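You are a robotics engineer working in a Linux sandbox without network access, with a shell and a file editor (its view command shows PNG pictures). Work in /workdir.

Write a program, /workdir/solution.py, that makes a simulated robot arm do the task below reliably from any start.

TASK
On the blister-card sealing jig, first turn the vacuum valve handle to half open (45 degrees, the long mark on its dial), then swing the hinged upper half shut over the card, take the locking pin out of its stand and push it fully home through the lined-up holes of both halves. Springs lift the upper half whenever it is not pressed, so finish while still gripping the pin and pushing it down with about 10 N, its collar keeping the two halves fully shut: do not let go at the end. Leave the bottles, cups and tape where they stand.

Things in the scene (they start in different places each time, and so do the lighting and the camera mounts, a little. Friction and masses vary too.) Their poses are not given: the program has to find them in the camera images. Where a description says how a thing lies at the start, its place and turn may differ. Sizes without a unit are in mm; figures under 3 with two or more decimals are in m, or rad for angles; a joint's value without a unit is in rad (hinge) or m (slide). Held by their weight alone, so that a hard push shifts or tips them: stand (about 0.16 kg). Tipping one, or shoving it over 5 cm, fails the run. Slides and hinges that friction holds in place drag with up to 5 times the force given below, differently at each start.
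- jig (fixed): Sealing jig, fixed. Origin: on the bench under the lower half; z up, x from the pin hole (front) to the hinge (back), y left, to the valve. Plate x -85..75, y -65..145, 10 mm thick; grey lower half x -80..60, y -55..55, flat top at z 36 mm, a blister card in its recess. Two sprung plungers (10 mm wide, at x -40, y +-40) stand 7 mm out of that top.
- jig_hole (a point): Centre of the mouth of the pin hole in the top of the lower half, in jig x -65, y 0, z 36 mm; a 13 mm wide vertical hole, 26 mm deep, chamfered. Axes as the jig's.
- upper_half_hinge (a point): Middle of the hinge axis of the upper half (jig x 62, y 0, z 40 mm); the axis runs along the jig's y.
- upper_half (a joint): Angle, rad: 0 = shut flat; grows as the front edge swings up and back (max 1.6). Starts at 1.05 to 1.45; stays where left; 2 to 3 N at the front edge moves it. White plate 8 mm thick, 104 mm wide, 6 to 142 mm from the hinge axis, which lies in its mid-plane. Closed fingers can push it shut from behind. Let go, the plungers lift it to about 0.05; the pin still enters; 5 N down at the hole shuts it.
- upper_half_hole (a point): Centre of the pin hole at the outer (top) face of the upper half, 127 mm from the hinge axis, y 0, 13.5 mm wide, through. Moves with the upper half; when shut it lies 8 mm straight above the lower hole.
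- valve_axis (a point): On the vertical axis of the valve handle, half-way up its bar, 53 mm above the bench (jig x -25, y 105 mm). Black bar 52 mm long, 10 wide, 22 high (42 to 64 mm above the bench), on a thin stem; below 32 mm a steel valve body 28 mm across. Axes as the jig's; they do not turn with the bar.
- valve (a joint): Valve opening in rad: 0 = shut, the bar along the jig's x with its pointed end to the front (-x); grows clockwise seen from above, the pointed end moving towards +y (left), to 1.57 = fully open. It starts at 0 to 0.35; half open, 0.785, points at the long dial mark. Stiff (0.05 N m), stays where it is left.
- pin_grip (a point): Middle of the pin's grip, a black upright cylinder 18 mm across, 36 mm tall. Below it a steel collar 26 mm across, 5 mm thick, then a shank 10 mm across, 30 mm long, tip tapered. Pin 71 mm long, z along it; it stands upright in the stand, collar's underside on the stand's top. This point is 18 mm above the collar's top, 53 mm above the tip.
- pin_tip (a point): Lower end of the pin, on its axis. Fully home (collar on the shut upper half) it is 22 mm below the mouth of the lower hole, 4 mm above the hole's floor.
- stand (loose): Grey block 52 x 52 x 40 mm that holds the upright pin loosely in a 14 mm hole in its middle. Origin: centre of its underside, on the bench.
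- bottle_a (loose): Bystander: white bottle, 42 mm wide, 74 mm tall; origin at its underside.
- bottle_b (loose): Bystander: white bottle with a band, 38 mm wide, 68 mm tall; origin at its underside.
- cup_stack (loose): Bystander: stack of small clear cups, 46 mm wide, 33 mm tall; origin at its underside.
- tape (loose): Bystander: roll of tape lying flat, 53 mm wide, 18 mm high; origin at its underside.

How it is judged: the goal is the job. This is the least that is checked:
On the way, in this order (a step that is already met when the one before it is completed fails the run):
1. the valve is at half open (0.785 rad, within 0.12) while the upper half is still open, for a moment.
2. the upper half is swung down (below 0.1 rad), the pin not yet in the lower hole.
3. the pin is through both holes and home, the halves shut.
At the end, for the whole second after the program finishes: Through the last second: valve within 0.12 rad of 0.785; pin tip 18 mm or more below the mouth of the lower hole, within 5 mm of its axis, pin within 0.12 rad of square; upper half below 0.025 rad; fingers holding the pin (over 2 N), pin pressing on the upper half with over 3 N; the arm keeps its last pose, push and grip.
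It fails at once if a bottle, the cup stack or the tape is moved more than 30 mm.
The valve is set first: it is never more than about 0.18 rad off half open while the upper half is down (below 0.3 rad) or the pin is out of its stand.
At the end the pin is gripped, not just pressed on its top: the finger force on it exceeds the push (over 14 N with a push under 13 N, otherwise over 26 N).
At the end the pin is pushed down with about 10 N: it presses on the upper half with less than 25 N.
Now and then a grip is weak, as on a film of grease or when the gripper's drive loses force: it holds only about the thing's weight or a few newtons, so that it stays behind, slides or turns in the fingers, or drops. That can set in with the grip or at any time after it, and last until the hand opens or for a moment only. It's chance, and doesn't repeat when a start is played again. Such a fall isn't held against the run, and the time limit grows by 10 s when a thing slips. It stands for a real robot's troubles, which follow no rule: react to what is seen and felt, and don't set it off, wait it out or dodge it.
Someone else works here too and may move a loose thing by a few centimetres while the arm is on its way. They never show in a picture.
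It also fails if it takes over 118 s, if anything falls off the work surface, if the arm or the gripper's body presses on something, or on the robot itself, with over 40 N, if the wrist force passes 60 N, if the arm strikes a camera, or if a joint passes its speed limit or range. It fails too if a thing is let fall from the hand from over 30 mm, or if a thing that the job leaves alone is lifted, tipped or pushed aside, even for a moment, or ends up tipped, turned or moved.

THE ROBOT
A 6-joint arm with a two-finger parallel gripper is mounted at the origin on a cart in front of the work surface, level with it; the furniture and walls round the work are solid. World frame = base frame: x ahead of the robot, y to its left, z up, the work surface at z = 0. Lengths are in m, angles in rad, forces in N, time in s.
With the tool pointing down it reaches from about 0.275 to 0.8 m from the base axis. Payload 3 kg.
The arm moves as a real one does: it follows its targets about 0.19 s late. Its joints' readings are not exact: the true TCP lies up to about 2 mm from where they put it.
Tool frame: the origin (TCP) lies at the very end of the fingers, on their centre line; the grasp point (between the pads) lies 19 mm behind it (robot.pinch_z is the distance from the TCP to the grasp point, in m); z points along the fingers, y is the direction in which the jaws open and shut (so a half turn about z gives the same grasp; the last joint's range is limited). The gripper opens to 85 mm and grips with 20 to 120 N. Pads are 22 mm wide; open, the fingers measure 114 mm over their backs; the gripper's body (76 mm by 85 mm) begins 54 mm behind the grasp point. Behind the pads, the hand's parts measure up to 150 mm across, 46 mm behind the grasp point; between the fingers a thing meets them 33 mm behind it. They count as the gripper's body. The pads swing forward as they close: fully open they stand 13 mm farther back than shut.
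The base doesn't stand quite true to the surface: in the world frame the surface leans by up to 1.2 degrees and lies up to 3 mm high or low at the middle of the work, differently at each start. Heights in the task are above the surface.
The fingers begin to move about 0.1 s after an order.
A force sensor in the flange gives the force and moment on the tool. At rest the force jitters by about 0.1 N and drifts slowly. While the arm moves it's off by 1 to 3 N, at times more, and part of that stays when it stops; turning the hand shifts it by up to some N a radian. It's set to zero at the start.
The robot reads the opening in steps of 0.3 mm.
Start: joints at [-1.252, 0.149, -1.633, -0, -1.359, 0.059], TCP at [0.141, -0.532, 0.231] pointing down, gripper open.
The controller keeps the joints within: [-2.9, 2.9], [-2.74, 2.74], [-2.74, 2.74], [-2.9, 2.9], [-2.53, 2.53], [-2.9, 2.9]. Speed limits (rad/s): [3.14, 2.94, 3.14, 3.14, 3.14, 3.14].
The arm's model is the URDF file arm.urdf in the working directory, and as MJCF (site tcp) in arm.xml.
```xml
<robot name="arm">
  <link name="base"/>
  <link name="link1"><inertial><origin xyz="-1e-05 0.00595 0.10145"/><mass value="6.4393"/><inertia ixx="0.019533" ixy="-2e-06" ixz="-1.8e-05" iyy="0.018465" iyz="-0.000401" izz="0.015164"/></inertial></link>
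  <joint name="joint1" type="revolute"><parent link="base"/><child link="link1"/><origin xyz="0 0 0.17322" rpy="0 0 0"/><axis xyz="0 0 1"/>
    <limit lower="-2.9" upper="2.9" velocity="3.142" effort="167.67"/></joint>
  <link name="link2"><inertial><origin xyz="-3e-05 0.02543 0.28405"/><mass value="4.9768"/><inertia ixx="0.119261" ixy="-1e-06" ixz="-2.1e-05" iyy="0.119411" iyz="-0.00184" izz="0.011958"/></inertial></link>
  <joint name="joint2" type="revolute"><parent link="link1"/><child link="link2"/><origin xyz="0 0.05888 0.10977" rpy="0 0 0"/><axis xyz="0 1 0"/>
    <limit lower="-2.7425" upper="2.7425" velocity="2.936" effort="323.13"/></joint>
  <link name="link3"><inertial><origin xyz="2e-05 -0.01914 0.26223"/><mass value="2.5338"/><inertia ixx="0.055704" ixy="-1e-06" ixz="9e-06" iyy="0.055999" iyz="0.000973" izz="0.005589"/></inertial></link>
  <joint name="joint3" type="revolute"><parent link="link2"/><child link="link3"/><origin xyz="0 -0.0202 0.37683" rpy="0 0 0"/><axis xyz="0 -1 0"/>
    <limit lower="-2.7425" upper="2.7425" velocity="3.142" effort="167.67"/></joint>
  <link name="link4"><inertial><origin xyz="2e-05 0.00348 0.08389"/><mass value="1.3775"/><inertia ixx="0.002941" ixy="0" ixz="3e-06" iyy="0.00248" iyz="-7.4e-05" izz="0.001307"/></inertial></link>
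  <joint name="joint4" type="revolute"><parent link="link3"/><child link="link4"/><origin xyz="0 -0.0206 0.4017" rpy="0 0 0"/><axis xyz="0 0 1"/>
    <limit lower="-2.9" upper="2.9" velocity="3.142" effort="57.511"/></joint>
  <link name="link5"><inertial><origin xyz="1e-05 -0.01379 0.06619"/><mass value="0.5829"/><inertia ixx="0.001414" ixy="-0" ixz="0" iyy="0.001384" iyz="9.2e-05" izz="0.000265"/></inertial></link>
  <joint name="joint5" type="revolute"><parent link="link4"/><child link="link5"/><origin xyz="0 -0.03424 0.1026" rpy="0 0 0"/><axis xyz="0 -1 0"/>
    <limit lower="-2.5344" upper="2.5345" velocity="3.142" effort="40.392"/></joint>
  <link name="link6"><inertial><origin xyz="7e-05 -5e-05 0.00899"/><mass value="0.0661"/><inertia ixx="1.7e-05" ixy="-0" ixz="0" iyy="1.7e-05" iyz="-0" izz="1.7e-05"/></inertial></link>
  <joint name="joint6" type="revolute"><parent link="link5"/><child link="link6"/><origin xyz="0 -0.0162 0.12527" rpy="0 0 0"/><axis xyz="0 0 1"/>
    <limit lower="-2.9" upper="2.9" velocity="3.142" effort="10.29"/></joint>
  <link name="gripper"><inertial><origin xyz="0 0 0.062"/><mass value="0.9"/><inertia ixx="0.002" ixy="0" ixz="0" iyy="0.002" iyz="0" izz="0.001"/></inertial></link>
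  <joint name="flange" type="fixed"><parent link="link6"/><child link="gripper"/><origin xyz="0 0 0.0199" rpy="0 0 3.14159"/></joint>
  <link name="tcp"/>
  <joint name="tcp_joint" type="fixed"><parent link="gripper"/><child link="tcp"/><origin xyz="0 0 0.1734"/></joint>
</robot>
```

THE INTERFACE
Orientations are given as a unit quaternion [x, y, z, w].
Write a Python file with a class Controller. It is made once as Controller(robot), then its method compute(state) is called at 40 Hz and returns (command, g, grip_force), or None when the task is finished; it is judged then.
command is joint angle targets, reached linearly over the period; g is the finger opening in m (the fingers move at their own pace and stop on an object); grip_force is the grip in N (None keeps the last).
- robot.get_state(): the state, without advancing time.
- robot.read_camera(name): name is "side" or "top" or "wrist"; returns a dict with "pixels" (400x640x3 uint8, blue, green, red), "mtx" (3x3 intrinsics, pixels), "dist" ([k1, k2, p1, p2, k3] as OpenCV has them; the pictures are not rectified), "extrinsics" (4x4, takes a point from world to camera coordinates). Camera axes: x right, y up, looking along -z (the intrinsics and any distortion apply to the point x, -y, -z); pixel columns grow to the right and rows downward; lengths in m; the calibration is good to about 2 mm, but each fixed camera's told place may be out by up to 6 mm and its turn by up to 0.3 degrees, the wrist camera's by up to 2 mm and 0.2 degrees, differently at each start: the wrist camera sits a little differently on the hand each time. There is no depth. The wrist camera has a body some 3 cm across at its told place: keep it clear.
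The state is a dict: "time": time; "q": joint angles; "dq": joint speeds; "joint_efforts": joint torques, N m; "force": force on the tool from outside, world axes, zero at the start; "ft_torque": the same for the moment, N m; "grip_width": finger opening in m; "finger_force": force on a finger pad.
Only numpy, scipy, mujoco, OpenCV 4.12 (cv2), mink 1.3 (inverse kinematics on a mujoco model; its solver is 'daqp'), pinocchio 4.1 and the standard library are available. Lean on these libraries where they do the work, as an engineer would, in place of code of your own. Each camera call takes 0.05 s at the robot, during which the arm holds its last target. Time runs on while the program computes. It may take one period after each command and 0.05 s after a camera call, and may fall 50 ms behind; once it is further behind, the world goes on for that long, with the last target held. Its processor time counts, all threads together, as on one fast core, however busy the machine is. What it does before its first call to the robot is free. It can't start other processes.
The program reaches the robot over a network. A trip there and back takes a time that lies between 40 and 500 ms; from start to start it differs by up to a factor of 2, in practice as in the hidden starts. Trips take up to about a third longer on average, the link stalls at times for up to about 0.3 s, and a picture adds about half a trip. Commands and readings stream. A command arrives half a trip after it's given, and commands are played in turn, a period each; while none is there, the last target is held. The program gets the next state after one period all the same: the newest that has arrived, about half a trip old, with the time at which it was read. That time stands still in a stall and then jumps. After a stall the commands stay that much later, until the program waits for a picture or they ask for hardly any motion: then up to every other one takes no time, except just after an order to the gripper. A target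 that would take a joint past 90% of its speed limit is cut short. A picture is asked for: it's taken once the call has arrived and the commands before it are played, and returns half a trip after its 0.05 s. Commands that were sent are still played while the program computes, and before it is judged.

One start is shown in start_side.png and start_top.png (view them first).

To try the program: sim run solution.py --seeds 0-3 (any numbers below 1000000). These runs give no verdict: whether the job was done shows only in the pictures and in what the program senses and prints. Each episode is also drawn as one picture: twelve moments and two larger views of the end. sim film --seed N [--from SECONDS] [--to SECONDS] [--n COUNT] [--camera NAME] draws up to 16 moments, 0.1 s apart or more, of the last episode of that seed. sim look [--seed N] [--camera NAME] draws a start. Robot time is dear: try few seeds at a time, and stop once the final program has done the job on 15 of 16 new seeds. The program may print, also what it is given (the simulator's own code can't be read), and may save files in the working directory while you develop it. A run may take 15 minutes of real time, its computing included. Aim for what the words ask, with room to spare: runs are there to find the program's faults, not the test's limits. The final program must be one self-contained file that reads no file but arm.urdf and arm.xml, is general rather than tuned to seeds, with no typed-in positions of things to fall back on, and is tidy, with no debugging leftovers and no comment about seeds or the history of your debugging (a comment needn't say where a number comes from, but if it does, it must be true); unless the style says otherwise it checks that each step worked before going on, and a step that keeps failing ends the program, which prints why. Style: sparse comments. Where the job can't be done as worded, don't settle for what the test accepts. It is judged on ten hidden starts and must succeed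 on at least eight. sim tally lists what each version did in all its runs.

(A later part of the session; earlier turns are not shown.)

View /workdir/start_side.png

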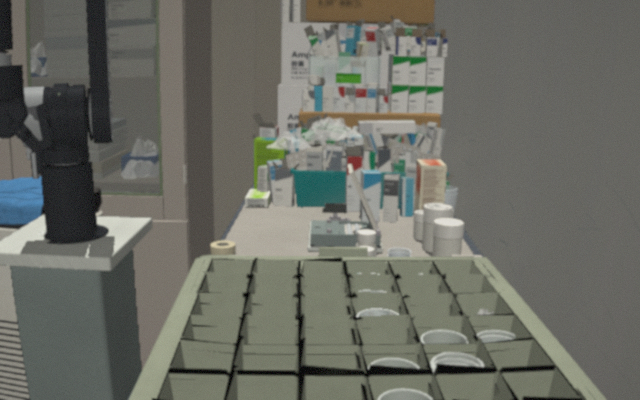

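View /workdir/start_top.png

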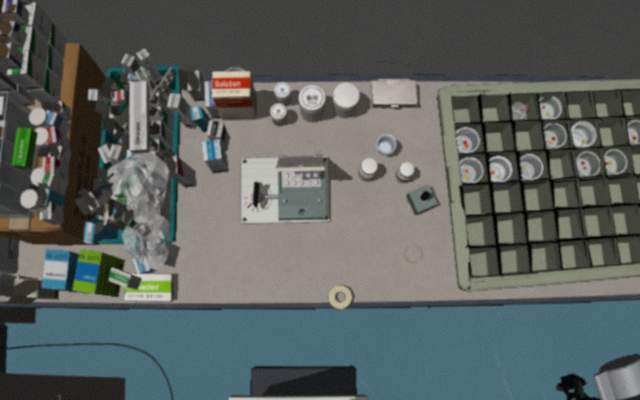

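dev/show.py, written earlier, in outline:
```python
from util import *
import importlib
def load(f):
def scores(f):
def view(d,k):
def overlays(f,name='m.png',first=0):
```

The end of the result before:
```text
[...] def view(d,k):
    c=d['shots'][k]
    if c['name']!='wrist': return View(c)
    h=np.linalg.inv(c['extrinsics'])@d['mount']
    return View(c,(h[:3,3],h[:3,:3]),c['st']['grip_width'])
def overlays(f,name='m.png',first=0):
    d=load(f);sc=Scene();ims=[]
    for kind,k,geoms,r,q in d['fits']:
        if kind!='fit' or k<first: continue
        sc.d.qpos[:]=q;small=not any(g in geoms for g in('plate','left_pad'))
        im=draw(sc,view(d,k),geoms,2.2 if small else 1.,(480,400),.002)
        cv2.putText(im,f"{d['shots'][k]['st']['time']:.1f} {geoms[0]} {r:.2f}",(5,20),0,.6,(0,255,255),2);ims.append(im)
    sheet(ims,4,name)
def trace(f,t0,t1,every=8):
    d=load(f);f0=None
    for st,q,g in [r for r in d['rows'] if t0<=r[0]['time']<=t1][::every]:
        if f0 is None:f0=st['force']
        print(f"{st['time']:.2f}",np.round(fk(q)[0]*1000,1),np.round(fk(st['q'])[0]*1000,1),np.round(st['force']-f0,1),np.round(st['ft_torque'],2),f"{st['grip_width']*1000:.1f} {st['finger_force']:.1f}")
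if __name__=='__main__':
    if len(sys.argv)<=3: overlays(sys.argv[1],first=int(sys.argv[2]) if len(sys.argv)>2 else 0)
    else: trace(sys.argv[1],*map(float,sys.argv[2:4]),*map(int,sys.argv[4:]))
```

```bash
cd /workdir && python - <<'E'
import sys; sys.path.insert(0,'dev'); sys.argv=sys.argv[:1]
from show import *
import glob
for f in sorted(glob.glob('data/r_20344*'))+['data/r_21139_2812.pkl','data/r_21140_2813.pkl','data/r_21669_3136.pkl']:
    d=load(f); rows=d['rows']
    i=next((k for k,r in enumerate(rows) if r[0]['time']>30 and 0.013<r[0]['grip_width']<0.022 and r[0]['finger_force']>20),None)
    print(f,rows[i][0]['time'])
    f0=rows[i-25][0]['force']; p0=fk(rows[i-25][0]['q'])[0]
    for st,q,g in rows[i-10:i+85:5]:
        print(f"  {st['time']:.2f}",np.round((fk(q)[0]-p0)*1000,1),np.round((fk(st['q'])[0]-p0)*1000,1),np.round(st['force']-f0,1),f"{st['grip_width']*1000:.1f}")
E
```

```bash
cd /workdir && sim film --help; ls pics | tail -30
```

```text
data/r_20344_2522.pkl 39.3833
  39.13 [ 0.1  0.3 -0.2] [ 0.1 -0.  -0.1] [-0.5  0.2 -0.6] 38.0
  39.26 [ 0.1  0.3 -0.2] [ 0.  -0.  -0.1] [ 0.   0.1 -0.1] 32.1
  39.38 [ 0.1  0.3 -0.2] [ 0.1 -0.1  0. ] [ 0.2 -0.6  8.3] 16.8
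  39.51 [ 0.1  0.3 -0.2] [ 0.1 -0.   0. ] [0.3 0.1 6.8] 16.8
  39.63 [0.1 0.3 0.4] [ 0.1 -0.1  0. ] [ 0.7 -0.1  7. ] 16.8
  39.76 [0.1 0.3 2.9] [ 0.1 -0.   0. ] [0.6 0.2 7. ] 16.8
  39.88 [0.1 0.3 7.6] [ 0.1 -0.1  0. ] [0.3 0.1 6.9] 16.8
  40.01 [ 0.1  0.3 14. ] [ 0.1 -0.1  0. ] [0.6 0.  7.3] 16.8
  40.13 [ 0.1  0.3 20.9] [ 0.1 -0.1  0. ] [0.5 0.  6.8] 16.8
  40.26 [ 0.1  0.3 27. ] [-1.9  0.7  0.8] [ 1.9 -0.5 -1.4] 16.8
  40.38 [ 0.1  0.3 31.3] [-4.2  1.6  6.7] [-0.1 -0.  -1.1] 16.8
  40.51 [ 0.1  0.3 33.4] [-2.3  0.9 17. ] [ 0.3 -0.9 -0.7] 16.8
  40.63 [ 0.1  0.3 33.8] [-0.7  0.3 25.4] [ 0.8  0.8 -0.8] 16.8
  40.76 [ 0.1  0.3 37.7] [-0.3  0.1 30.3] [ 0.7 -0.4 -0.5] 16.8
  40.88 [ 0.1  0.3 53. ] [-0.2  0.1 32.7] [ 0.1 -1.  -0.7] 16.8
  41.01 [ 0.1  0.3 68.3] [-0.2  0.1 33.7] [ 0.4 -0.3 -1. ] 16.8
  41.13 [ 0.1  0.3 72.2] [-0.7  0.3 39. ] [ 0.2  0.4 -2.4] 16.8
  41.26 [ 0.2  1.1 72.2] [-0.3  0.1 53.2] [ 1.5 -0.4 -1. ] 16.8
  41.38 [ 0.5  5.7 72.2] [ 0.7 -0.3 67.3] [ 0.4 -0.7 -0.3] 16.8
data/r_20344_2525.pkl 40.1667
  39.91 [ 0.1  0.4 -0.2] [-0.1  0.  -0.2] [-0.  -0.1  0. ] 38.0
  40.04 [ 0.1  0.4 -0.2] [-0.1  0.  -0.2] [-0.  -0.3 -0.3] 32.1
  40.17 [ 0.1  0.4 -0.2] [ 0.  -0.  -0.1] [ 0.9 -0.6 13.6] 16.8
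  40.28 [ 0.1  0.4 -0.2] [ 0.  -0.  -0.1] [ 0.7 -0.4 11.9] 16.8
  40.42 [0.1 0.4 0.4] [ 0.  -0.  -0.1] [ 0.5 -0.5 12. ] 16.8
  40.54 [0.1 0.4 2.9] [ 0.  -0.  -0.1] [ 0.6 -0.4 12. ] 16.8
  40.67 [0.1 0.4 7.7] [ 0.  -0.  -0.1] [ 0.6 -0.5 11.9] 16.8
  40.79 [ 0.1  0.4 14. ] [ 0.  -0.  -0.1] [ 0.2 -0.5 12. ] 16.8
  40.92 [ 0.1  0.4 20.9] [ 0.  -0.  -0.1] [ 0.3 -0.7 11.9] 16.8
  41.04 [ 0.1  0.4 27. ] [-0.4  0.2  0. ] [ 0.8 -0.4  1.5] 16.8
  41.17 [ 0.1  0.4 31.3] [-3.2  1.4  3.5] [ 2.2  0.4 -1.5] 16.8
  41.28 [ 0.1  0.4 33.4] [-3.9  1.7 10.9] [ 0.5 -0.  -1.4] 16.8
  41.41 [ 0.1  0.4 33.8] [-1.6  0.7 20.6] [ 0.4  0.1 -0.7] 16.8
  41.53 [ 0.1  0.4 37.4] [-0.6  0.2 27.5] [ 1.2 -0.6 -1.4] 16.8
  41.67 [ 0.1  0.4 52.6] [-0.3  0.1 31.6] [ 0.7 -0.6 -1.8] 16.8
  41.79 [ 0.1  0.4 70.5] [-0.2  0.1 33.1] [ 0.6 -0.1 -0.7] 16.8
  41.92 [ 0.1  0.4 78.7] [-0.4  0.2 34.7] [ 0.6  0.2 -1.6] 16.8
  42.04 [ 0.1  0.5 79. ] [-0.8  0.3 43.5] [-0.  -0.3 -2.7] 16.8
  42.17 [ 0.6  3.  79. ] [-0.1  0.  60.3] [-1.1 -0.6 -0.1] 16.8
data/r_20344_2527.pkl 37.9083
  37.66 [ 0.3  0.5 -0.3] [ 0.1 -0.  -0.2] [-0.3  0.3  0. ] 38.0
  37.78 [ 0.3  0.5 -0.3] [ 0.  -0.  -0.3] [ 0.   0.3 -0.2] 34.6
  37.91 [ 0.3  0.5 -0.3] [ 0.1 -0.1 -0.1] [-2.2  2.6 10. ] 16.8
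  38.03 [ 0.3  0.5 -0.3] [ 0.1 -0.2 -0.1] [0.4 2.1 8.6] 16.8
  38.16 [0.3 0.5 0.3] [ 0.1 -0.2 -0.1] [0.2 1.9 8.7] 16.8
  38.28 [0.3 0.5 2.8] [ 0.1 -0.2 -0.1] [0.5 2.3 8.9] 16.8
  38.41 [0.3 0.5 7.6] [ 0.1 -0.2 -0.1] [0.3 2.3 9.1] 16.8
  38.53 [ 0.3  0.5 13.9] [ 0.1 -0.2 -0.1] [0.1 2.4 8.9] 16.8
  38.66 [ 0.3  0.5 20.8] [ 0.1 -0.2 -0.1] [0.4 2.4 8.6] 16.8
  38.77 [ 0.3  0.5 26.9] [-1.7  0.6  0.7] [0.2 0.3 0. ] 16.8
  38.91 [ 0.3  0.5 31.2] [-4.   1.5  7.3] [ 0.4  1.1 -1. ] 16.8
  39.03 [ 0.3  0.5 33.3] [-2.3  0.8 17.4] [-0.6  0.6 -0.7] 16.8
  39.15 [ 0.3  0.5 33.7] [-0.7  0.1 25.3] [-0.6  1.2  0.5] 16.8
  39.27 [ 0.3  0.5 37.8] [-0.3 -0.1 30.2] [-0.8  0.  -1. ] 16.8
  39.41 [ 0.3  0.5 54. ] [-0.2 -0.1 32.7] [-0.5  0.7 -1.1] 16.8
  39.53 [ 0.3  0.5 71.9] [-0.3 -0.1 33.7] [-0.6  0.9 -1.2] 16.8
  39.65 [ 0.3  0.5 78.3] [-0.7  0.1 39.1] [-1.2 -0.1 -0.3] 16.8
  39.78 [ 0.3  0.9 78.3] [-0.3 -0.1 55.7] [-1.3 -0.5 -0.4] 16.8
  39.91 [ 0.7  4.8 78.3] [ 0.7 -0.5 71.9] [-1.4 -0.8 -0.1] 16.8
data/r_20344_2528.pkl 38.2917
  38.04 [ 0.1  0.3 -0.3] [ 0.1 -0.  -0.2] [ 0.5 -0.7 -0.1] 38.0
  38.17 [ 0.1  0.3 -0.3] [ 0.  -0.  -0.2] [ 1.2 -0.3 -0.6] 32.1
  38.29 [ 0.1  0.3 -0.3] [ 0.1 -0.1 -0.2] [ 1.7 -1.5 11. ] 16.8
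  38.42 [ 0.1  0.3 -0.3] [ 0.1 -0.1 -0.2] [ 1.4 -1.4  8.4] 16.8
  38.54 [0.1 0.3 0.3] [ 0.1 -0.1 -0.2] [ 1.7 -1.2  8.4] 16.8
  38.67 [0.1 0.3 2.9] [ 0.1 -0.1 -0.1] [ 1.6 -1.6  8.3] 16.8
  38.79 [0.1 0.3 7.6] [ 0.1 -0.1 -0.1] [ 1.3 -1.3  8. ] 16.8
  38.92 [ 0.1  0.3 14. ] [ 0.1 -0.1 -0.1] [ 1.9 -1.6  8.4] 16.8
  39.04 [ 0.1  0.3 20.8] [ 0.1 -0.1 -0.1] [ 2.1 -1.5  8.3] 16.8
  39.17 [ 0.1  0.3 26.9] [-2.5  0.8  1.5] [ 0.1 -0.5 -1.2] 16.8
  39.29 [ 0.1  0.3 31.3] [-4.1  1.3  8.6] [ 0.7  0.5 -1.4] 16.8
  39.42 [ 0.1  0.3 33.3] [-1.9  0.6 18.8] [-0.8 -0.4 -0.6] 16.8
  39.53 [ 0.1  0.3 33.7] [-0.6  0.2 26.1] [ 1.  -0.4 -1.2] 16.8
  39.67 [ 0.1  0.3 37.5] [-0.2  0.1 30.9] [ 0.7 -0.6 -1.3] 16.8
  39.79 [ 0.1  0.3 52.7] [-0.1  0.  32.8] [ 0.9 -0.  -1.5] 16.8
  39.92 [ 0.1  0.3 69.3] [-0.3  0.1 34. ] [ 1.2  0.1 -2.3] 16.8
  40.04 [ 0.1  0.3 75.3] [-0.7  0.2 40.9] [ 1.5 -0.2 -1.2] 16.8
  40.17 [ 0.   0.8 75.3] [-0.1  0.  56.5] [-0.  -0.5 -0.8] 16.8
  40.29 [-0.9  5.2 75.3] [ 0.8 -0.2 70.6] [-0.2 -0.2  0.5] 16.8
data/r_21139_2812.pkl 38.225
  37.98 [ 0.3 -0.5  0.6] [ 0.4 -0.2  0.5] [-0.3  0.3  0.6] 38.0
  38.11 [ 0.3 -0.5  0.6] [ 0.4 -0.2  0.5] [0.3 0.2 0.3] 32.1
  38.23 [ 0.3 -0.5  0.6] [ 0.5 -0.2  0.7] [-1.5  2.   7.4] 15.7
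  38.35 [ 0.3 -0.5  0.6] [ 0.6 -0.3  0.9] [ 0.   0.6 -0.1] 15.7
  38.48 [ 0.3 -0.5  0.6] [ 0.7 -0.3  0.9] [-0.   0.4  0. ] 15.7
  38.61 [ 0.3 -0.5  0.6] [ 0.7 -0.3  0.9] [-0.1  0.4  0.1] 15.7
  38.73 [ 0.3 -0.5  0.6] [ 0.7 -0.3  0.9] [-0.1  0.5 -0.1] 15.7
  38.86 [ 0.3 -0.5  0.8] [ 0.7 -0.3  0.9] [0.1 0.7 0.2] 16.8
  38.98 [ 0.3 -0.5  2.4] [ 0.7 -0.3  0.9] [-0.3  0.7 -0.1] 17.8
  39.11 [ 0.3 -0.5  6.3] [ 0.7 -0.3  0.9] [-0.2  0.7  0. ] 17.8
  39.23 [ 0.3 -0.5 12.2] [ 0.4 -0.2  1. ] [ 0.1 -0.1 -0.7] 17.8
  39.35 [ 0.3 -0.5 19. ] [-0.1  0.1  2.8] [-0.1 -0.6 -0.6] 17.8
  39.48 [ 0.3 -0.5 25.5] [ 0.4 -0.2  7.4] [ 0.2 -0.4 -0. ] 15.4
  39.60 [ 0.3 -0.5 30.7] [ 0.5 -0.2 13.4] [-0.7  0.5 -0. ] 15.4
  39.73 [ 0.3 -0.5 33.6] [ 0.5 -0.2 20.5] [ 0.2  0.8 -0.1] 15.4
  39.85 [ 0.3 -0.5 34.6] [ 0.6 -0.3 26.2] [-0.1  0.6  0.8] 15.4
  39.98 [ 0.3 -0.5 35.6] [ 0.6 -0.3 30.9] [0.6 0.3 0.7] 15.4
  40.11 [ 0.3 -0.5 44.9] [ 0.5 -0.2 33.6] [0.7 0.4 0.4] 15.4
  40.23 [ 0.3 -0.5 54.2] [ 0.4 -0.2 34.4] [1.1 0.1 0.1] 15.4
data/r_21140_2813.pkl 40.0667
  39.83 [0.4 0.1 0.5] [ 0.3 -0.1  0.4] [-0.3  0.6  0.5] 38.0
  39.95 [0.4 0.1 0.5] [ 0.4 -0.1  0.5] [-0.3  0.3  0. ] 29.7
  40.07 [0.4 0.1 0.5] [ 0.5 -0.1  0.7] [-0.5  0.9  3.3] 15.7
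  40.19 [0.4 0.1 0.5] [ 0.5 -0.2  0.8] [-0.4  0.2 -0.3] 15.7
  40.33 [0.4 0.1 0.5] [ 0.5 -0.2  0.8] [-0.4 -0.2 -0.4] 15.7
  40.44 [0.4 0.1 0.5] [ 0.5 -0.2  0.8] [-0.8 -0.3  0.2] 15.7
  40.57 [0.4 0.1 0.5] [ 0.5 -0.2  0.8] [-0.6 -0.  -0. ] 15.7
  40.70 [0.4 0.1 0.9] [ 0.5 -0.2  0.8] [-0.1 -0.2 -0.1] 15.7
  40.82 [0.4 0.1 3. ] [ 0.5 -0.2  0.8] [-0.2 -0.2  0.1] 15.7
  40.94 [0.4 0.1 7.3] [ 0.5 -0.2  0.8] [-0.6 -0.2  0.1] 15.7
  41.08 [ 0.4  0.1 13.4] [ 0.4 -0.1  0.8] [-0.1  0.6 -0.5] 15.7
  41.20 [ 0.4  0.1 20.3] [-0.2  0.1  2.7] [ 0.5  1.  -0.1] 15.7
  41.32 [ 0.4  0.1 26.6] [ 0.3 -0.1  7. ] [ 0.6  0.8 -0.1] 15.7
  41.44 [ 0.4  0.1 31.4] [ 0.4 -0.1 12.9] [ 0.3  0.9 -0.3] 15.7
  41.57 [ 0.4  0.1 33.9] [ 0.5 -0.1 19.5] [ 0.3  0.2 -0.3] 15.7
  41.69 [ 0.4  0.1 34.5] [ 0.5 -0.1 25.8] [-0.5  1.1 -0.5] 15.7
  41.83 [ 0.4  0.1 36.8] [ 0.5 -0.2 30.9] [ 0.9 -0.9 -0.3] 15.7
  41.95 [ 0.4  0.1 48.4] [ 0.5 -0.1 33.4] [ 0.3  0.6 -0. ] 15.7
  42.07 [ 0.4  0.1 56.6] [ 0.4 -0.1 34.3] [0.2 0.3 0.3] 15.7
data/r_21669_3136.pkl 47.075
  46.82 [-0.  -0.  -0.3] [ 0.  -0.  -0.2] [ 0.4 -0.5  0.1] 38.0
  46.94 [-0.  -0.  -0.3] [-0.   0.  -0.3] [ 0.  -0.2  0. ] 33.2
  47.08 [-0.  -0.  -0.3] [ 0.1 -0.  -0.2] [ 0.9  0.7 11.3] 16.8
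  47.19 [-0.  -0.  -0.3] [ 0.1 -0.  -0.2] [1.  0.4 9.1] 16.8
  47.32 [-0.  -0.  -0.3] [ 0.1 -0.  -0.2] [1.1 0.3 8.9] 16.8
  47.44 [-0.  -0.  -0.3] [ 0.1 -0.  -0.2] [0.9 0.4 8.8] 16.8
  47.58 [-0.  -0.  -0.3] [ 0.1 -0.  -0.2] [0.9 0.3 8.8] 16.8
  47.69 [-0.  -0.  -0.1] [ 0.1 -0.  -0.2] [0.9 0.1 8.7] 16.8
  47.83 [-0.  -0.   1.5] [ 0.1 -0.  -0.2] [0.9 0.1 8.8] 16.8
  47.94 [-0.  -0.   5.4] [ 0.1 -0.  -0.2] [1.2 0.2 9. ] 16.8
  48.07 [-0.  -0.  11.3] [ 0.1 -0.  -0.2] [0.9 0.  8.6] 16.8
  48.19 [-0.  -0.  18.1] [ 0.1 -0.  -0.2] [1.1 0.3 8.8] 16.8
  48.32 [-0.  -0.  24.6] [-0.9  0.4  0. ] [ 0.1 -0.2 -1.7] 16.8
  48.45 [-0.  -0.  29.8] [-3.8  1.8  5.1] [ 0.1 -0.5 -2.1] 16.8
  48.57 [-0.  -0.  32.7] [-3.   1.5 14. ] [-0.4 -1.  -1.5] 16.8
  48.69 [-0.  -0.  33.7] [-1.   0.5 23.3] [ 0.3  0.1 -2.4] 16.8
  48.83 [-0.  -0.  34.7] [-0.3  0.2 29.4] [ 0.3  0.1 -1.6] 16.8
  48.95 [-0.  -0.  46.1] [-0.2  0.1 32.3] [-0.1 -0.6 -1.1] 16.8
  49.07 [-0.  -0.  63.7] [-0.2  0.1 33.2] [ 0.3 -1.1 -1.2] 16.8
```

```text
usage: sim film [-h] [--seed SEED] [--from START] [--to STOP] [--n N]
                [--camera CAMERA]

options:
  -h, --help       show this help message and exit
  --seed SEED
  --from START
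  --to STOP
  --n N
  --camera CAMERA
look_17.png
look_18.png
look_19.png
look_2.png
look_20.png
look_21.png
look_22.png
look_23.png
look_24.png
look_25.png
look_26.png
look_27.png
look_28.png
look_29.png
look_3.png
look_30.png
look_31.png
look_32.png
look_33.png
look_34.png
look_35.png
look_36.png
look_37.png
look_4.png
look_5.png
look_6.png
look_7.png
look_8.png
look_9.png
part_0_102.png
```

```bash
cd /workdir && sim film --seed 100 --from 0 --to 56 --n 2 --camera top; sim film --seed 101 --from 0 --to 56 --n 2 --camera top; sim film --seed 103 --from 0 --to 56 --n 2 --camera top; ls -t pics | head -4; python -c "
import cv2,glob,os
for f in sorted(glob.glob('pics/*'),key=os.path.getmtime)[-3:]: print(f,cv2.imread(f).shape)"
```

```text
picture: /workdir/pics/part_1_100.png
picture: /workdir/pics/part_2_101.png
picture: /workdir/pics/part_3_103.png
part_3_103.png
part_2_101.png
part_1_100.png
film_58_115.png
pics/part_1_100.png (450, 1200, 3)
pics/part_2_101.png (450, 1200, 3)
pics/part_3_103.png (450, 1200, 3)
```

```bash
cd /workdir && python - <<'E'
import cv2,numpy as np
rows=[]
for f in ['part_1_100','part_2_101','part_3_103']:
    im=cv2.imread(f'pics/{f}.png');a,b=im[:,:600],im[:,600:]
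    d=np.clip(128+3*(b.astype(int)-a),0,255).astype(np.uint8)
    rows.append(np.hstack([a,b,d]))
cv2.imwrite('m.png',np.vstack(rows))
E
```

View /workdir/m.png

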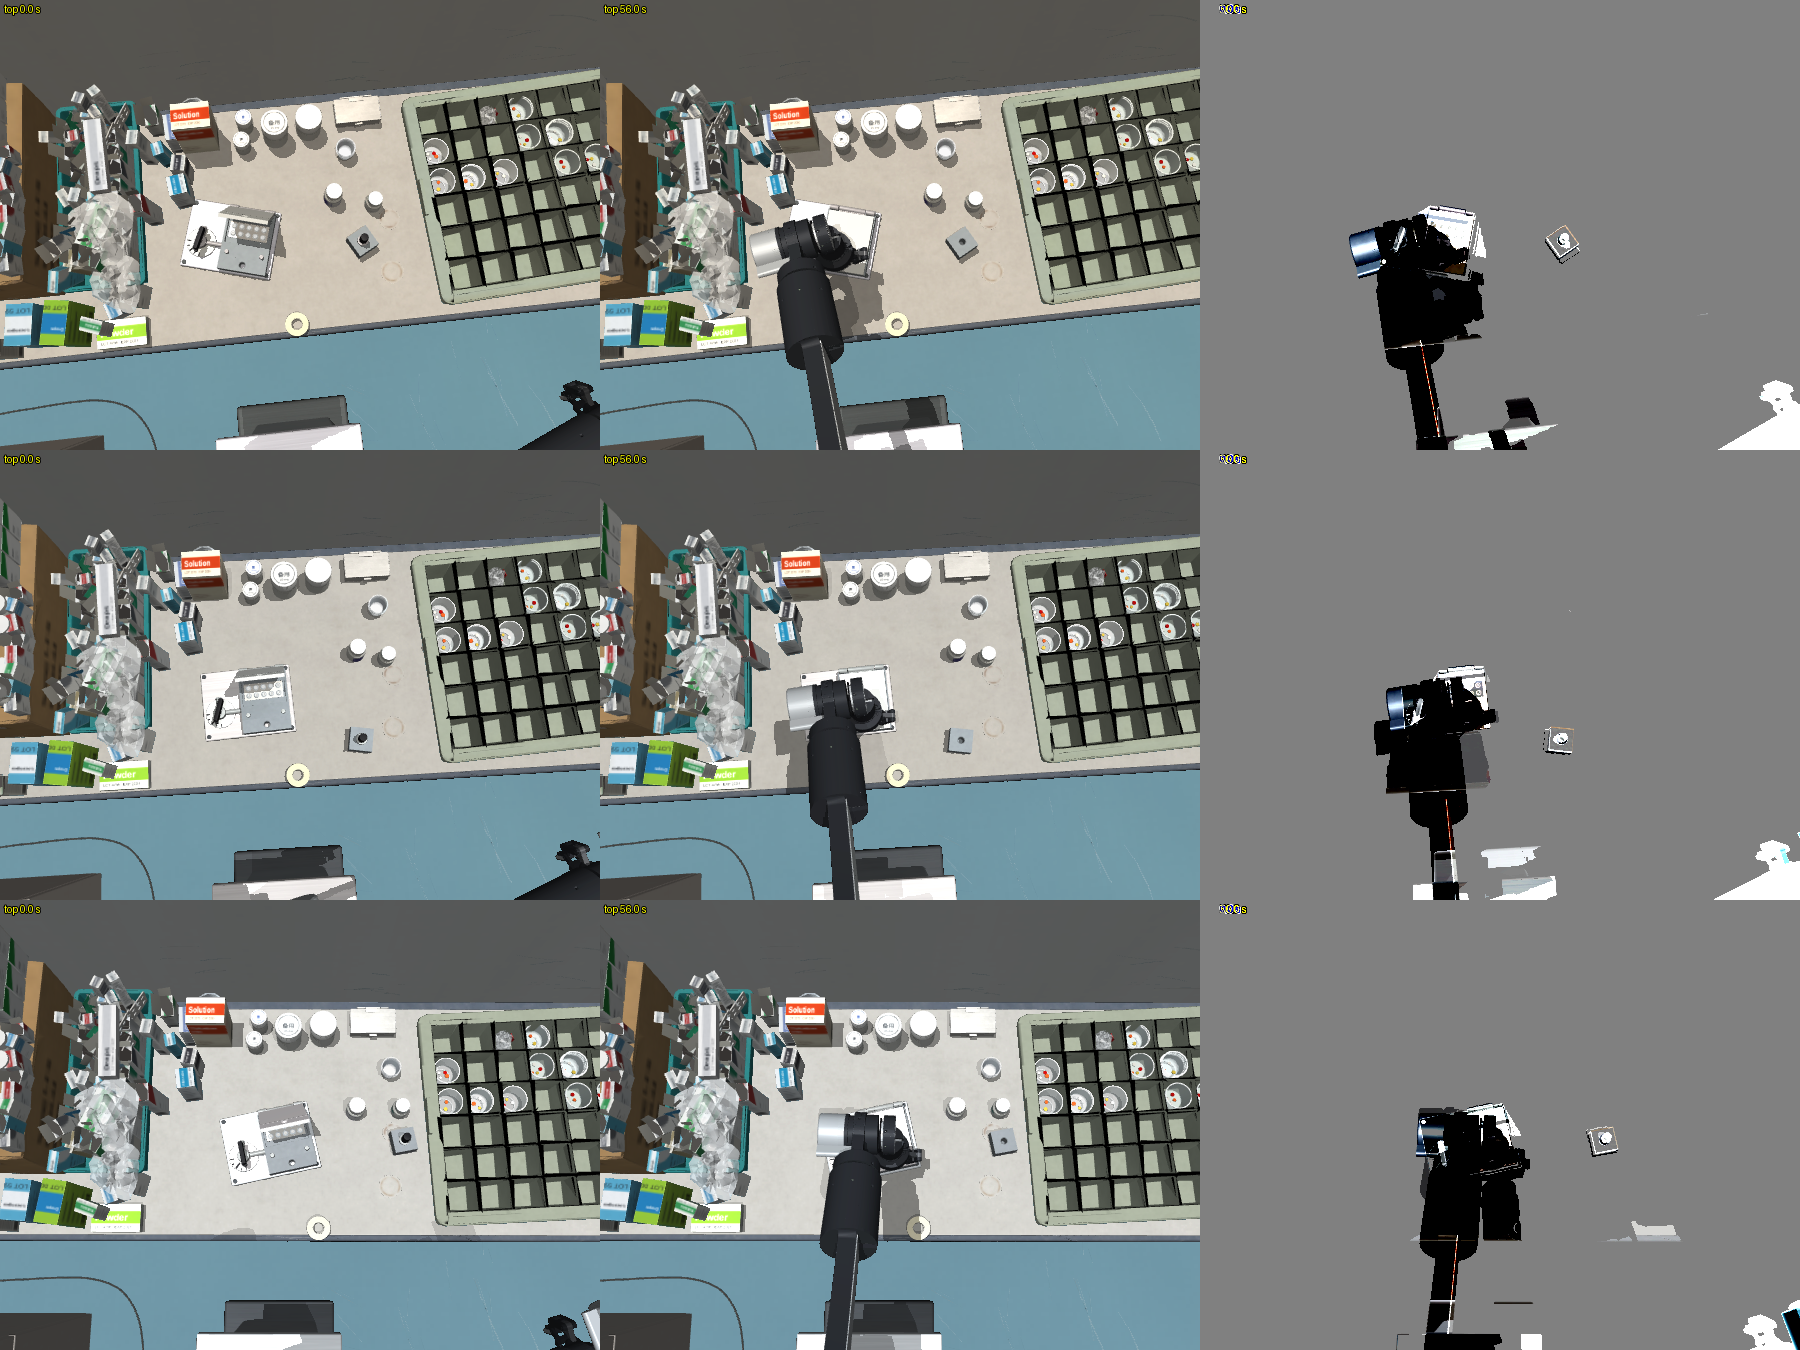

